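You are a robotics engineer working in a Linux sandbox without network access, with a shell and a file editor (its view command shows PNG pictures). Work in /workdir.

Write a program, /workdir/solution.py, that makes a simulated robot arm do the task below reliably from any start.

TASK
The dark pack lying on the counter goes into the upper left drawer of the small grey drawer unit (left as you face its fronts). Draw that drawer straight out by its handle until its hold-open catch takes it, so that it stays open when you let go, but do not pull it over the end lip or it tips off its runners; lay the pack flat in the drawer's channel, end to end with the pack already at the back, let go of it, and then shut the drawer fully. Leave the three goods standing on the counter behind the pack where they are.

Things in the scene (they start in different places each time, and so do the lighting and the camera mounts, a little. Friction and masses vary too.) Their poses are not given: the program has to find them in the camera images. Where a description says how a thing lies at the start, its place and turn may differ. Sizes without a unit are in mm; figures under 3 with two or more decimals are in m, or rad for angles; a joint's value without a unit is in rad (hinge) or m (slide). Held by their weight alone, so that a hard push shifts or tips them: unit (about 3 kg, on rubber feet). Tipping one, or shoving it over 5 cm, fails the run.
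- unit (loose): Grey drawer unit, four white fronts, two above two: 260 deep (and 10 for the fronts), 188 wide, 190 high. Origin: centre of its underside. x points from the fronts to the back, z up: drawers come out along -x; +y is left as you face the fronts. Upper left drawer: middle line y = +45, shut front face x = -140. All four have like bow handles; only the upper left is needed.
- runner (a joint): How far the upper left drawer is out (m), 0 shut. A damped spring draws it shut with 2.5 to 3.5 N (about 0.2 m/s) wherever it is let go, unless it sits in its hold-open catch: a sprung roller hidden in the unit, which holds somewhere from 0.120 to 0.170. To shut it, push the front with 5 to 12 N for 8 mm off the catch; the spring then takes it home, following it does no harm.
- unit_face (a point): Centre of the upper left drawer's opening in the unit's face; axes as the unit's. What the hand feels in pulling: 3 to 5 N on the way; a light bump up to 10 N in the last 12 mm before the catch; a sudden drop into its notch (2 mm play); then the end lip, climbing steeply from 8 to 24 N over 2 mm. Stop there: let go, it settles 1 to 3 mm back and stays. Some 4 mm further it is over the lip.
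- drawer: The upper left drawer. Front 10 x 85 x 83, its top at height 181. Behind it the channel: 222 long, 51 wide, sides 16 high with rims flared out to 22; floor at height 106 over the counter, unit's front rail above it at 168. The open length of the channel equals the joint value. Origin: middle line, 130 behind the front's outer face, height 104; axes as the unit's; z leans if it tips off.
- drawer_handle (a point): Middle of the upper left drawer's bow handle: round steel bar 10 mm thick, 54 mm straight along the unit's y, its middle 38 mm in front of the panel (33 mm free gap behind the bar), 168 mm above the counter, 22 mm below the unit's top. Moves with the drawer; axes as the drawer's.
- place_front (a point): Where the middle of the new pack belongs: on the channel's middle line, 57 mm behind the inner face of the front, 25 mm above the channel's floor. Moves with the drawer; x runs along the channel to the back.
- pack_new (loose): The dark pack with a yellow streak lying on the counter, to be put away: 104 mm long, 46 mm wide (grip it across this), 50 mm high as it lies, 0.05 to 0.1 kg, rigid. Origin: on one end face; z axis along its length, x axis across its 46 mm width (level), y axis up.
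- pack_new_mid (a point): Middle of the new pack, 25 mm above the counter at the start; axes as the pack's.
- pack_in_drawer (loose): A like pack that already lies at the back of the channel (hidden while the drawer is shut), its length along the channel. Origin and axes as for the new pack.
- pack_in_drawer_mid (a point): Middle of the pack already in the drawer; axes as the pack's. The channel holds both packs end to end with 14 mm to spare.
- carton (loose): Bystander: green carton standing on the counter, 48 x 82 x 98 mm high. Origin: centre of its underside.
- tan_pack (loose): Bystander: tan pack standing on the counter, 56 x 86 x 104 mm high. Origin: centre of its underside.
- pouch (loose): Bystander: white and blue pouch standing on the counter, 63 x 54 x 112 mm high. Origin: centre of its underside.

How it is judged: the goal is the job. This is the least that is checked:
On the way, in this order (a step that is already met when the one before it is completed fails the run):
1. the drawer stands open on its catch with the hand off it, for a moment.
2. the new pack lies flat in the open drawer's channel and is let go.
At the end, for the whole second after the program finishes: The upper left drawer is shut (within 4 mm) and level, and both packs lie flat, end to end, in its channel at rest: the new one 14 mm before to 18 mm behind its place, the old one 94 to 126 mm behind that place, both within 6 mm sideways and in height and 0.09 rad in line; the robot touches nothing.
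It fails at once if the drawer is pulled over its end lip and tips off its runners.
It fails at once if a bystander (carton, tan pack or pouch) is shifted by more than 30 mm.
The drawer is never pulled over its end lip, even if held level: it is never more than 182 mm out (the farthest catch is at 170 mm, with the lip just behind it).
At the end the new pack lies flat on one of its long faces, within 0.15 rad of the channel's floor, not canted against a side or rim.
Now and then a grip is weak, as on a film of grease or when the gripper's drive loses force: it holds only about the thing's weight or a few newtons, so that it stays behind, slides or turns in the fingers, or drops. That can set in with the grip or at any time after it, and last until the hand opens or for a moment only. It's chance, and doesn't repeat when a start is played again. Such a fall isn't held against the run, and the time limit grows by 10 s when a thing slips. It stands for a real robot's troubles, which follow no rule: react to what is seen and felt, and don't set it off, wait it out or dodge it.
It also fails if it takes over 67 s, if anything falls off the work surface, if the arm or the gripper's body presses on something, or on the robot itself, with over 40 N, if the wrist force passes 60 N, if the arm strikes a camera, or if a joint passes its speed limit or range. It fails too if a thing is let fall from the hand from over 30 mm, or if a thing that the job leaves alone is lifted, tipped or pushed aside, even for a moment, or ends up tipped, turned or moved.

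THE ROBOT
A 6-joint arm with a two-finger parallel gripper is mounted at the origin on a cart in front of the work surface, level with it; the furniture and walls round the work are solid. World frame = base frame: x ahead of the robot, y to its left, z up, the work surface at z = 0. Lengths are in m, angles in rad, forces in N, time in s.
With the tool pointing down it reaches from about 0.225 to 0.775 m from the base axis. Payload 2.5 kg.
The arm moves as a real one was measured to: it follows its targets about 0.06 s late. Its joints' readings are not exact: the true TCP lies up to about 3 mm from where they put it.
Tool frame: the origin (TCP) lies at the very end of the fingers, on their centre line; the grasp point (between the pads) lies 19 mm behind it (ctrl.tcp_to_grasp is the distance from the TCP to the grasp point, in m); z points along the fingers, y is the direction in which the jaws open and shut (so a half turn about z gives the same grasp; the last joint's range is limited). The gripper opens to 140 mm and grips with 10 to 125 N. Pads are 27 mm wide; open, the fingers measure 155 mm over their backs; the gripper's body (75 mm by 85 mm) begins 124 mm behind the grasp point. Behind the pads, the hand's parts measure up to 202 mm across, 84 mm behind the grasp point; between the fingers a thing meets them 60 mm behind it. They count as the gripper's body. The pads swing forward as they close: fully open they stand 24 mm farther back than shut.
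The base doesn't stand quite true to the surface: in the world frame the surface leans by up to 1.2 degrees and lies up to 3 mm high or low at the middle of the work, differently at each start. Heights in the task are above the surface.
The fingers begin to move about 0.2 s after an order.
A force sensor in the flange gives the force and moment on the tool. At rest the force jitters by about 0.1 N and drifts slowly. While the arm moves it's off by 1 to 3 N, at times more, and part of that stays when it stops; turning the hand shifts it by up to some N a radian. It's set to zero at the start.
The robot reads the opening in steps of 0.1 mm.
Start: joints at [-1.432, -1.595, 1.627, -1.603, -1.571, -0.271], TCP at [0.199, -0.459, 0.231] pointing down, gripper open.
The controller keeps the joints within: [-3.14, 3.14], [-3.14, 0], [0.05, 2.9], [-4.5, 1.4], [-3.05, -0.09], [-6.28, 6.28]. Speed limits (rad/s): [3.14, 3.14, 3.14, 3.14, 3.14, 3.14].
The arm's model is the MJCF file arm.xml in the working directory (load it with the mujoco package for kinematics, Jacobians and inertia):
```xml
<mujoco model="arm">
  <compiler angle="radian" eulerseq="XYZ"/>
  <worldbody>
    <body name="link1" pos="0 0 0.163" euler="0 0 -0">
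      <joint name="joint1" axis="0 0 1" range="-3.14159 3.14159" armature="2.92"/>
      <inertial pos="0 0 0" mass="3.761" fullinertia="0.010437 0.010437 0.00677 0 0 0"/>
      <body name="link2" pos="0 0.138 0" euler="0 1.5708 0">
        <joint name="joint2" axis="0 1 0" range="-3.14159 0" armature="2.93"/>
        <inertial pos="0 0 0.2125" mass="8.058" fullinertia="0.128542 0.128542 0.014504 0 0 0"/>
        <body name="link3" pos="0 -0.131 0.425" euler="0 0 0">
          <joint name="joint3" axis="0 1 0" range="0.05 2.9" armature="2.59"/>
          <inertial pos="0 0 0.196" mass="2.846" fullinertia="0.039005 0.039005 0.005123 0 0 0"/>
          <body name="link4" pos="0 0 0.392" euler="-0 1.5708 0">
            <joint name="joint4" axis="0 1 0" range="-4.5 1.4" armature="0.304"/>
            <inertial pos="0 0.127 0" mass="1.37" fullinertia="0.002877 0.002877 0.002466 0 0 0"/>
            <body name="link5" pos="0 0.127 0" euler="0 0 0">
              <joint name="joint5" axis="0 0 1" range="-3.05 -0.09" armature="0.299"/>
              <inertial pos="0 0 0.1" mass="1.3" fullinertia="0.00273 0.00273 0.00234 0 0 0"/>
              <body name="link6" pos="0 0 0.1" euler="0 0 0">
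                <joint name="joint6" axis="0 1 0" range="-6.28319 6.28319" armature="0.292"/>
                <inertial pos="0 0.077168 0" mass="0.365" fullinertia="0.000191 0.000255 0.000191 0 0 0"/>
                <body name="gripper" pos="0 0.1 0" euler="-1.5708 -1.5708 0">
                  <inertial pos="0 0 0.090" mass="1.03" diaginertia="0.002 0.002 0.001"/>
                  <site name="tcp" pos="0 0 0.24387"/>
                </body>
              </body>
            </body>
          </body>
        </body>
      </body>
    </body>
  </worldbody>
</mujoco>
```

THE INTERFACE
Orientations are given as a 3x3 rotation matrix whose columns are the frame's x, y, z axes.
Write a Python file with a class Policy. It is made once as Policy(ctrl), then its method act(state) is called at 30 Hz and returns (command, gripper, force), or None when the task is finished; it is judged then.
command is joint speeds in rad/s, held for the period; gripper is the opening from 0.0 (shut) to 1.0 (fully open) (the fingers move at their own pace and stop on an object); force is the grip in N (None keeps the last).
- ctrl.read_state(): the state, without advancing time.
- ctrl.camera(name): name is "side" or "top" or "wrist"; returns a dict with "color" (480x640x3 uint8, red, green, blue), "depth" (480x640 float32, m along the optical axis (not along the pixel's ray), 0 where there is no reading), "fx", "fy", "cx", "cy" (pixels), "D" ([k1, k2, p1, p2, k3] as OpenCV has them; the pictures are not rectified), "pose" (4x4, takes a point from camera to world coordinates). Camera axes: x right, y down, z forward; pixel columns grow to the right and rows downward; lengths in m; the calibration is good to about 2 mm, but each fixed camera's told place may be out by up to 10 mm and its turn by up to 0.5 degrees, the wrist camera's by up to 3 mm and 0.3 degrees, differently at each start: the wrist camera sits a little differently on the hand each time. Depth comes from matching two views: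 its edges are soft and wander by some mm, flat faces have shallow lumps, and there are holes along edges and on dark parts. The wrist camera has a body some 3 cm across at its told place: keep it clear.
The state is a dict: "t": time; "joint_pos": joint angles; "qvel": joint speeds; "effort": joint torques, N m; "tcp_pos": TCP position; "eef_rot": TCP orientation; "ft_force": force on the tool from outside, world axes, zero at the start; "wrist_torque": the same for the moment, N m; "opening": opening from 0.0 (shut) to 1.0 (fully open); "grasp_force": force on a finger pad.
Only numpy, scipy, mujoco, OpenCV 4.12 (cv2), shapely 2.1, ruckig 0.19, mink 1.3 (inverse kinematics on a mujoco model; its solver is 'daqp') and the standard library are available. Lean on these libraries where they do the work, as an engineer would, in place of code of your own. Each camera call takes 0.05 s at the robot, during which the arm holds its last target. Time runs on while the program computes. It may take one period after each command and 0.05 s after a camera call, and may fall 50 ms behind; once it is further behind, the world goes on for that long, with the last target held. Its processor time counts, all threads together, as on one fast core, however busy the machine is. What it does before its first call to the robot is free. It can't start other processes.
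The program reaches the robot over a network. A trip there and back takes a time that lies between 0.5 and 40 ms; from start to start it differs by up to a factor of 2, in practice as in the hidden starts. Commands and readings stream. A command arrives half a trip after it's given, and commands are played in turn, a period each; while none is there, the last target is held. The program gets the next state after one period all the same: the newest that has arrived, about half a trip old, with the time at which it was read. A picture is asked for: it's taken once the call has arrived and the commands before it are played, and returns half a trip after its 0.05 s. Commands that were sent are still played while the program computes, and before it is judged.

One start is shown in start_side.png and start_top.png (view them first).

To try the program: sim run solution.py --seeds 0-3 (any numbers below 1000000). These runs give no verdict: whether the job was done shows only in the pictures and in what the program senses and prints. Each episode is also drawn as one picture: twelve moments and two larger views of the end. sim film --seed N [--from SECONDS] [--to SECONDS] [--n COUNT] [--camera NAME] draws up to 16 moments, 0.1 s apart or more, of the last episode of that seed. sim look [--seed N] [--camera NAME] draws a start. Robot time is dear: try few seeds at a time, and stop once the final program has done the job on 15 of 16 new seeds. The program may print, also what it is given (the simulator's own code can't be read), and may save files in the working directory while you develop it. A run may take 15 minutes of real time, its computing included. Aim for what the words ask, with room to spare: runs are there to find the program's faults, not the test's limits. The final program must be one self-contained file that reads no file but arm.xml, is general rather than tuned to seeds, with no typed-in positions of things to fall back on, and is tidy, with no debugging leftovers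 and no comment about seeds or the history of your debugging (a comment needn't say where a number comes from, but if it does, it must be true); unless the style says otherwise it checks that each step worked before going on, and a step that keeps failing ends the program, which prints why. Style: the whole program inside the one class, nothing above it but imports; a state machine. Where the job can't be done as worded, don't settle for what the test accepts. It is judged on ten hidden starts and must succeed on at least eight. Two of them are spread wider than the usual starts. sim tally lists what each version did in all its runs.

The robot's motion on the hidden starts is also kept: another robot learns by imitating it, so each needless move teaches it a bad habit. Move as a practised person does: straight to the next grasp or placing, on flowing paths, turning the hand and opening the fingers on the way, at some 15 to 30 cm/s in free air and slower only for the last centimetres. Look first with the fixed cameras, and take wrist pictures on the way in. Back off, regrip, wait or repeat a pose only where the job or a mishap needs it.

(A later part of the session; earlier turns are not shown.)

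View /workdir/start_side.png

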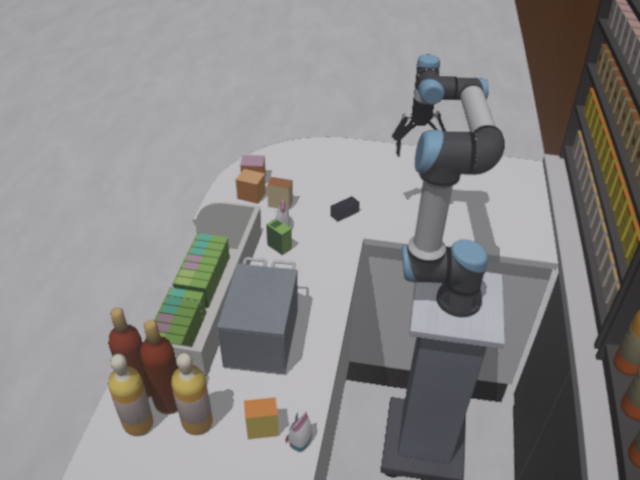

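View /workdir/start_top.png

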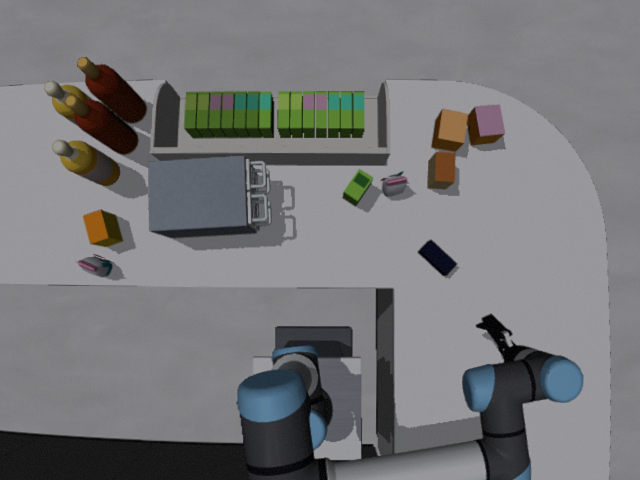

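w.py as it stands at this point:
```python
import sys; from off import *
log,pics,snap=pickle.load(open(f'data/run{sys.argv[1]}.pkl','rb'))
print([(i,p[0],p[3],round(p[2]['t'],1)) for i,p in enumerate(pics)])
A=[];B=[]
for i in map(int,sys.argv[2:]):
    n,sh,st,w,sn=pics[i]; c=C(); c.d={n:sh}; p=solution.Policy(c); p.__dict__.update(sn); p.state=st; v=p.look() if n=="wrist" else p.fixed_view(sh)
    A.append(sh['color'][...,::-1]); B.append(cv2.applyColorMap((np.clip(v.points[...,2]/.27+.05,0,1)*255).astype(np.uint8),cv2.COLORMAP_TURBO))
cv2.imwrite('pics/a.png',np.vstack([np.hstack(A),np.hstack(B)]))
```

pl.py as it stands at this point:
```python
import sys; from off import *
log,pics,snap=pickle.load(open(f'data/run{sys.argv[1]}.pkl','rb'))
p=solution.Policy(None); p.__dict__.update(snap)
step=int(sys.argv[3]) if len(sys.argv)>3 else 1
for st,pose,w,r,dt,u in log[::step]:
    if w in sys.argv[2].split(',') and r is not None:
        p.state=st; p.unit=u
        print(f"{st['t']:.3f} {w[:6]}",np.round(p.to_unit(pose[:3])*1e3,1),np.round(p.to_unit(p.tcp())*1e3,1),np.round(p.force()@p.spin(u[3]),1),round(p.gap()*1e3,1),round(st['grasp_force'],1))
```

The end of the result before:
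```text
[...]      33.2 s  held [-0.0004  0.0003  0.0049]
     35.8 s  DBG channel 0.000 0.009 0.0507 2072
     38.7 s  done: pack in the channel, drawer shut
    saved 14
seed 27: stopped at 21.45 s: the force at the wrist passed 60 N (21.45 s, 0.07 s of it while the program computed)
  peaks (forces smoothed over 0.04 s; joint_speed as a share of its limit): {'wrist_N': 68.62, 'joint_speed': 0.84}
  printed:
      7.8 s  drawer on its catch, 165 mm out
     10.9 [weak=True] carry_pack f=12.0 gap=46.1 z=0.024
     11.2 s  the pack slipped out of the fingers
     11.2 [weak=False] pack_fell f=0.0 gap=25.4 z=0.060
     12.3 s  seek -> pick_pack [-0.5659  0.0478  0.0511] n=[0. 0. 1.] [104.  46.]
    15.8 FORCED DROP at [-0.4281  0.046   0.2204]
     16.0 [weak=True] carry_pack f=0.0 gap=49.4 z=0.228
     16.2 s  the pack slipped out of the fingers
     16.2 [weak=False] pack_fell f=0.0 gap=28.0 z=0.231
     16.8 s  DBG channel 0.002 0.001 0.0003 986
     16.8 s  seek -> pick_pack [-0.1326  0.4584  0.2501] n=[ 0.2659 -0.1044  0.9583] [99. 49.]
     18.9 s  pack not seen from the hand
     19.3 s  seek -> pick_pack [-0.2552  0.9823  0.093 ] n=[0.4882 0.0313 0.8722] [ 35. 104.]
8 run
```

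```bash
cd /workdir; sim film --seed 24 --from 11.5 --to 13 --n 8 --camera top; sim film --seed 27 --from 15.8 --to 18 --n 8 --camera top;  python w.py 15 8 9 10; cp pics/a.png pics/b.png; python w.py 13 5 6 7
```

```text
picture: /workdir/pics/part_0_24.png
picture: /workdir/pics/part_1_27.png
[(0, 'top', 'survey', 0.0), (1, 'wrist', 'survey', 0.0), (2, 'wrist', 'pick_pack', 1.7), (3, 'wrist', 'grip_handle', 7.8), (4, 'wrist', 'leave_handle', 11.6), (5, 'wrist', 'pick_pack', 12.6), (6, 'wrist', 'seek_pack', 16.1), (7, 'top', 'seek_pack', 16.1), (8, 'top', 'seek_pack', 17.9), (9, 'wrist', 'pick_pack', 19.7), (10, 'wrist', 'seek_pack', 22.6), (11, 'wrist', 'shut_drawer', 25.3), (12, 'wrist', 'pick_pack', 25.8), (13, 'wrist', 'seek_pack', 26.5), (14, 'top', 'seek_pack', 26.5), (15, 'top', 'seek_pack', 28.4), (16, 'side', 'seek_pack', 28.4), (17, 'wrist', 'grip_handle', 30.1), (18, 'wrist', 'leave_handle', 33.9), (19, 'wrist', 'pick_pack', 34.9), (20, 'wrist', 'carry_pack', 38.4), (21, 'wrist', 'lay_pack', 41.1), (22, 'wrist', 'shut_drawer', 43.8)]
[(0, 'top', 'survey', 0.0), (1, 'wrist', 'survey', 0.0), (2, 'wrist', 'grip_handle', 2.7), (3, 'wrist', 'leave_handle', 7.3), (4, 'wrist', 'pick_pack', 8.7), (5, 'wrist', 'seek_pack', 11.9), (6, 'top', 'seek_pack', 11.9), (7, 'wrist', 'pick_pack', 13.4), (8, 'wrist', 'seek_pack', 16.3), (9, 'top', 'seek_pack', 16.3), (10, 'wrist', 'pick_pack', 18.1), (11, 'wrist', 'carry_pack', 21.9), (12, 'wrist', 'lay_pack', 24.6), (13, 'wrist', 'shut_drawer', 27.3)]
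```

View /workdir/pics/part_0_24.png

View /workdir/pics/part_1_27.png

```bash
cd /workdir; python w.py 15 6 12 13 15 >/dev/null; cp pics/a.png pics/b.png; python w.py 13 5 6 8 >/dev/null
```

View /workdir/pics/b.png

View /workdir/pics/a.png

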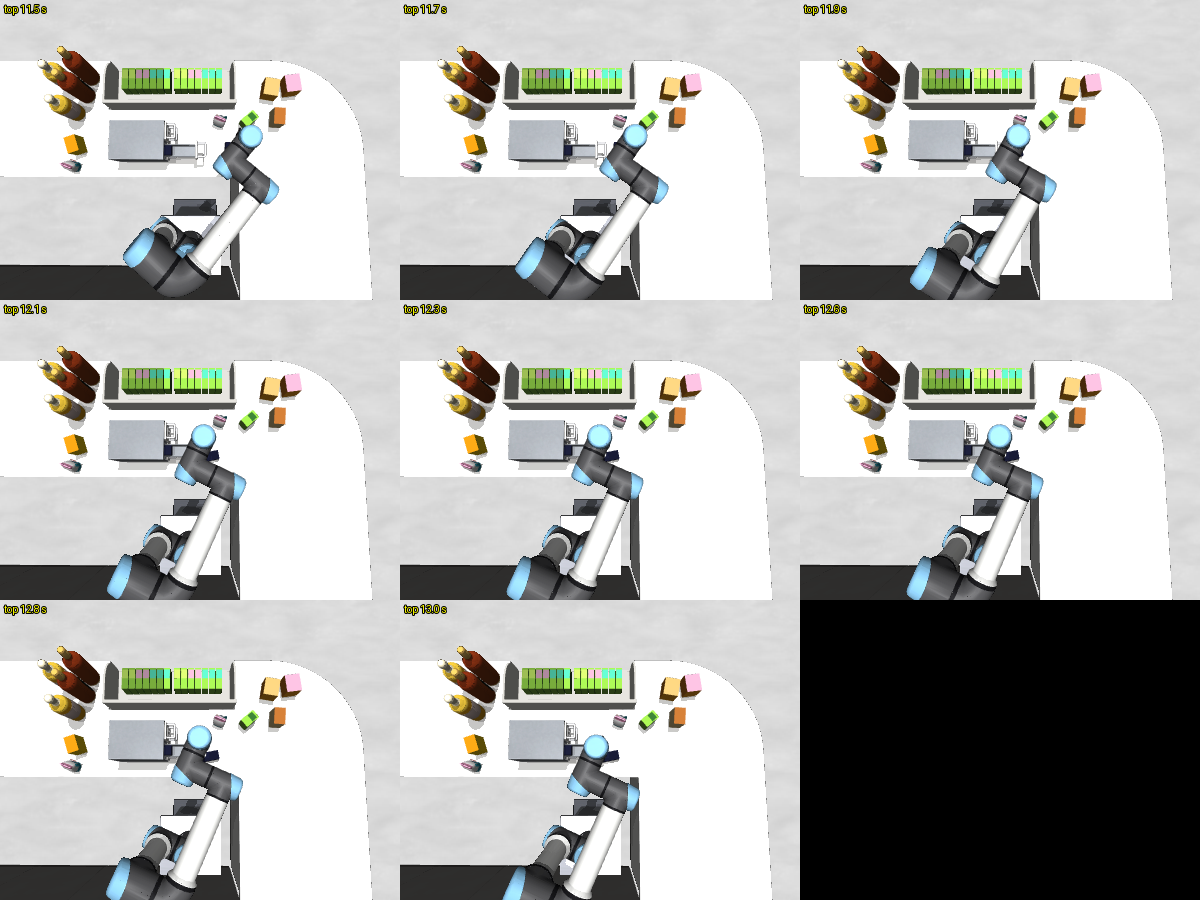

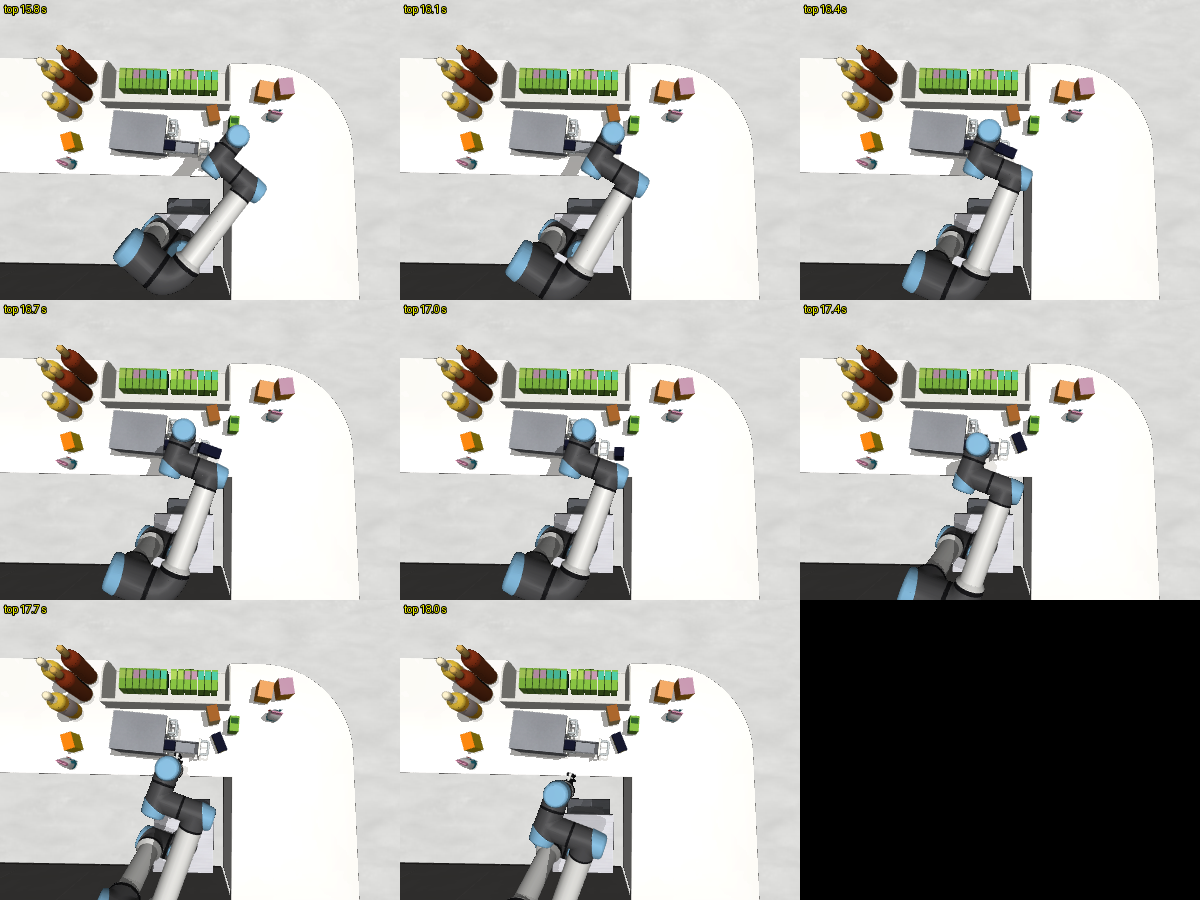

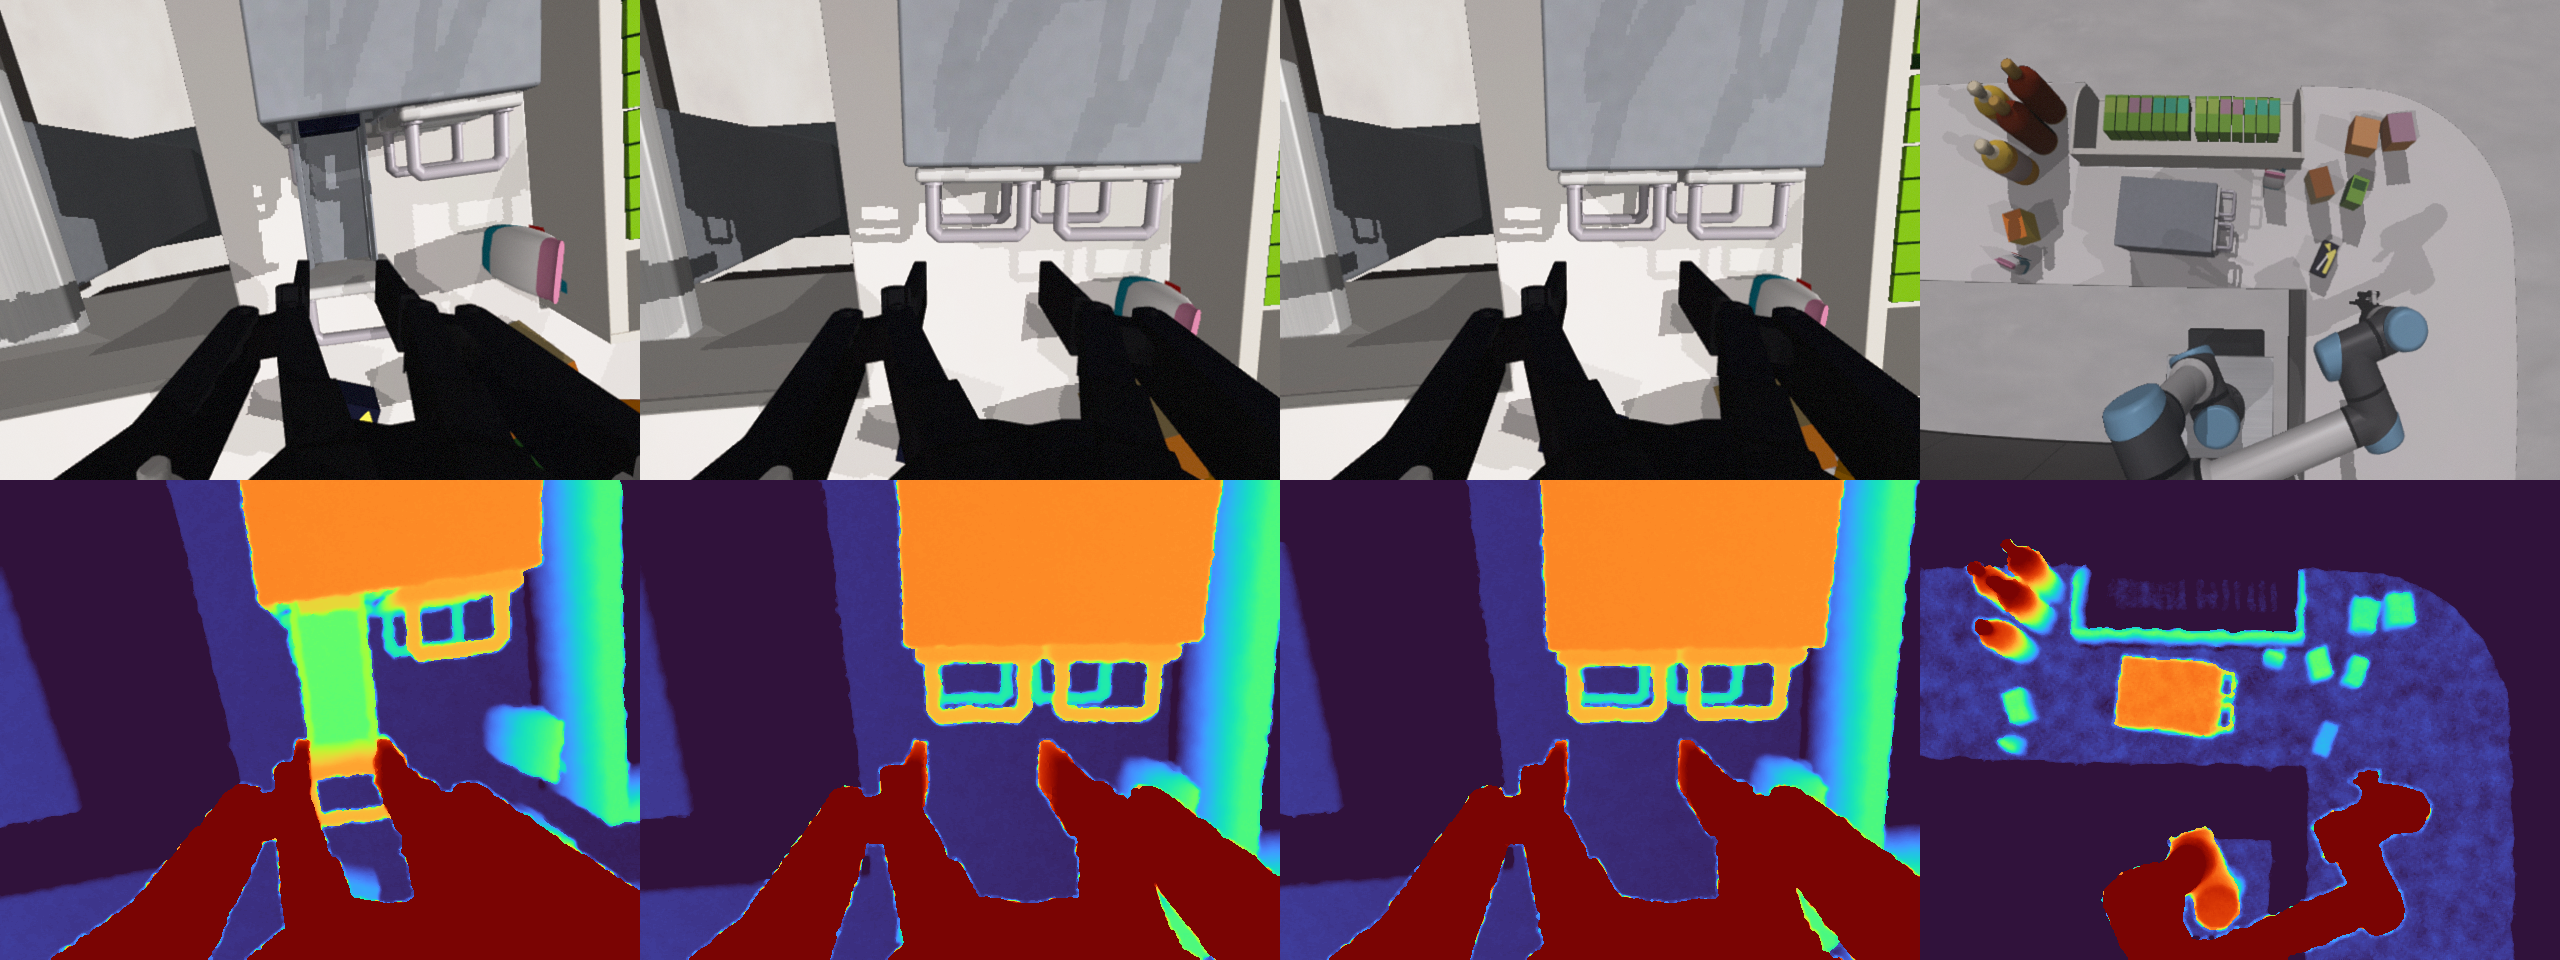

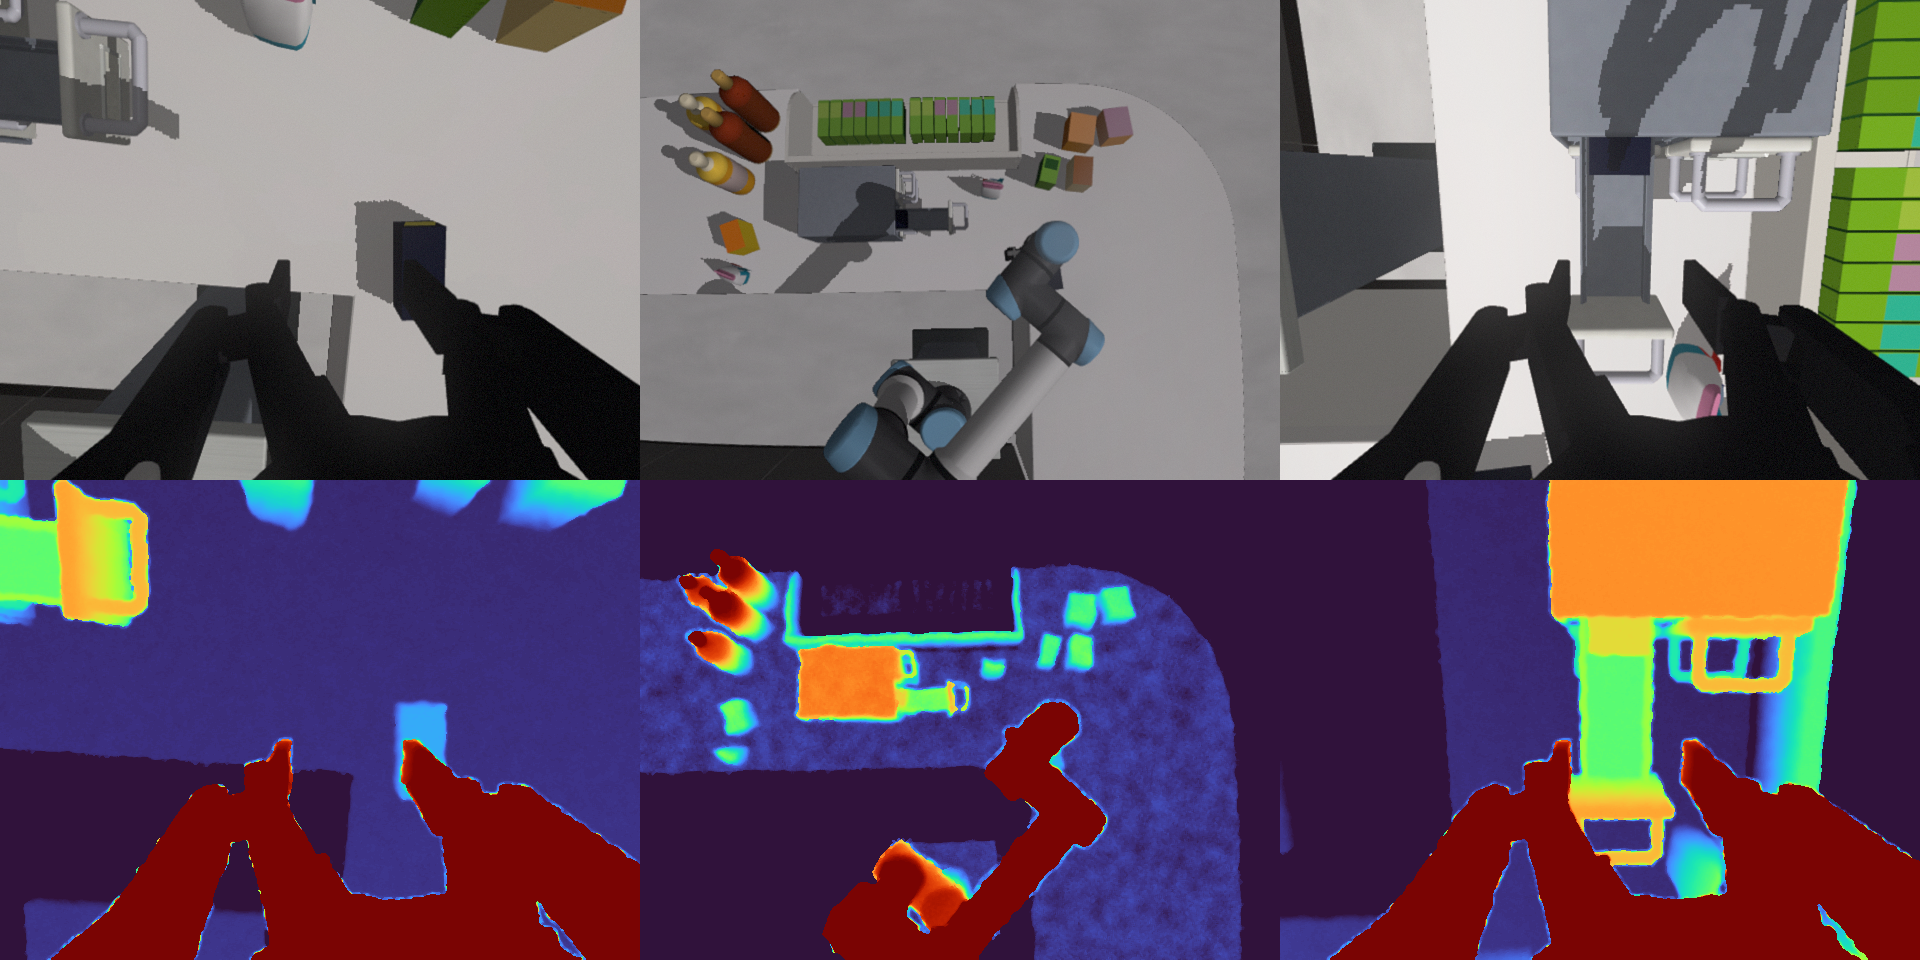

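```bash
cd /workdir; python pl.py 15 lay_pack 2 | tail -32; python w.py 15 19 20 21 >/dev/null
```

View /workdir/pics/a.png

```text
39.008 lay_pa [-201.5   45.   199.3] [-200.6   45.   208.4] [ 0.6 -0.8 -0.2] 44.8 40.9
39.075 lay_pa [-201.7   45.   191.3] [-201.4   44.9  201.9] [-0.6 -0.5  0.2] 44.8 40.9
39.142 lay_pa [-201.8   45.   182.9] [-201.7   44.9  194.2] [ 0.7 -0.9 -1.1] 44.8 40.9
39.208 lay_pa [-201.8   45.   174.9] [-201.8   45.   185.9] [ 0.5 -0.9 -1.3] 44.8 40.9
39.275 lay_pa [-201.8   45.   167.9] [-201.8   45.   177.7] [ 0.5 -1.1 -0.9] 44.8 40.9
39.342 lay_pa [-201.8   45.   162.5] [-201.7   45.1  170.3] [ 1.9 -1.8 -1.1] 44.8 40.9
39.408 lay_pa [-201.8   45.   158.5] [-201.7   45.2  164.3] [ 0.8 -1.6 -0.5] 44.8 40.9
39.475 lay_pa [-201.8   45.   155.6] [-201.7   45.2  159.8] [ 0.6 -0.8 -1.4] 44.8 40.9
39.542 lay_pa [-201.8   45.   153.3] [-201.7   45.1  156.5] [ 0.7 -0.9 -0.5] 44.8 40.9
39.608 lay_pa [-201.8   45.   150.9] [-201.7   45.1  154. ] [ 1.1 -1.2 -0.5] 44.8 40.9
39.675 lay_pa [-201.8   45.   148.6] [-201.7   45.1  151.7] [ 0.3 -0.9 -0.1] 44.8 40.9
39.742 lay_pa [-201.8   45.   146.3] [-201.8   45.   149.4] [ 0.3 -0.8 -0.5] 44.8 40.9
39.808 lay_pa [-201.8   45.   144. ] [-201.8   45.   147.1] [ 0.  -0.6 -0.1] 44.8 40.9
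39.875 lay_pa [-201.8   45.   141.7] [-201.8   45.   144.8] [ 0.3 -1.2 -0.3] 44.8 40.9
39.942 lay_pa [-201.8   45.   139.4] [-201.7   45.   142.5] [ 0.4 -1.3  0. ] 44.8 40.9
40.008 lay_pa [-201.8   45.   137.1] [-201.8   45.   140.2] [ 0.6 -1.  -0.3] 44.8 40.9
40.075 lay_pa [-201.8   45.   135. ] [-201.8   45.   137.9] [ 0.8 -0.5 -0.1] 44.8 40.9
40.142 lay_pa [-201.8   45.   133.3] [-201.8   45.   135.8] [ 0.9 -1.1 -0.9] 44.8 40.9
40.208 lay_pa [-201.8   45.   132.2] [-201.7   45.1  133.9] [ 0.8 -0.9 -0.5] 44.8 40.9
40.275 lay_pa [-201.8   45.   131.6] [-201.8   45.1  132.5] [ 0.3 -1.1 -0.8] 44.8 40.9
40.342 lay_pa [-201.8   45.   131.4] [-201.7   45.1  131.7] [ 0.4 -0.9 -0.2] 44.8 40.9
40.408 lay_pa [-201.8   45.   131.3] [-201.7   45.   131.4] [ 0.4 -0.9  1.7] 44.8 41.1
40.475 lay_pa [-201.8   45.   131.3] [-201.8   45.   131.4] [ 0.9 -0.9  1.4] 44.8 41.1
40.542 lay_pa [-201.8   45.   131.3] [-201.8   45.   131.4] [ 0.4 -0.5  1.2] 44.8 41.1
40.608 lay_pa [-201.8   45.   131.5] [-201.8   45.   131.3] [ 0.6 -0.9  0.6] 58.9 0.0
40.675 lay_pa [-201.7   45.   132.3] [-201.8   45.   131.4] [ 0.4 -1.  -0. ] 66.0 0.0
40.742 lay_pa [-201.4   45.   134.5] [-201.7   45.1  131.9] [ 0.4 -1.2  0. ] 66.0 0.0
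40.808 lay_pa [-201.    45.   138.9] [-201.5   45.1  133.6] [ 1.  -0.6 -0.7] 66.0 0.0
40.875 lay_pa [-200.3   45.   145.3] [-201.1   45.2  137.1] [ 0.8 -0.8 -1.4] 66.0 0.0
40.942 lay_pa [-199.5   45.   153.1] [-200.5   45.2  142.7] [ 1.3 -0.9 -1.1] 66.0 0.0
41.008 lay_pa [-198.6   45.   161.7] [-199.8   45.1  150.1] [ 0.7 -0.7 -0.1] 66.0 0.0
41.075 lay_pa [-197.7   45.   170.3] [-198.9   45.   158.5] [ 1.  -1.3  0.2] 66.0 0.0
```

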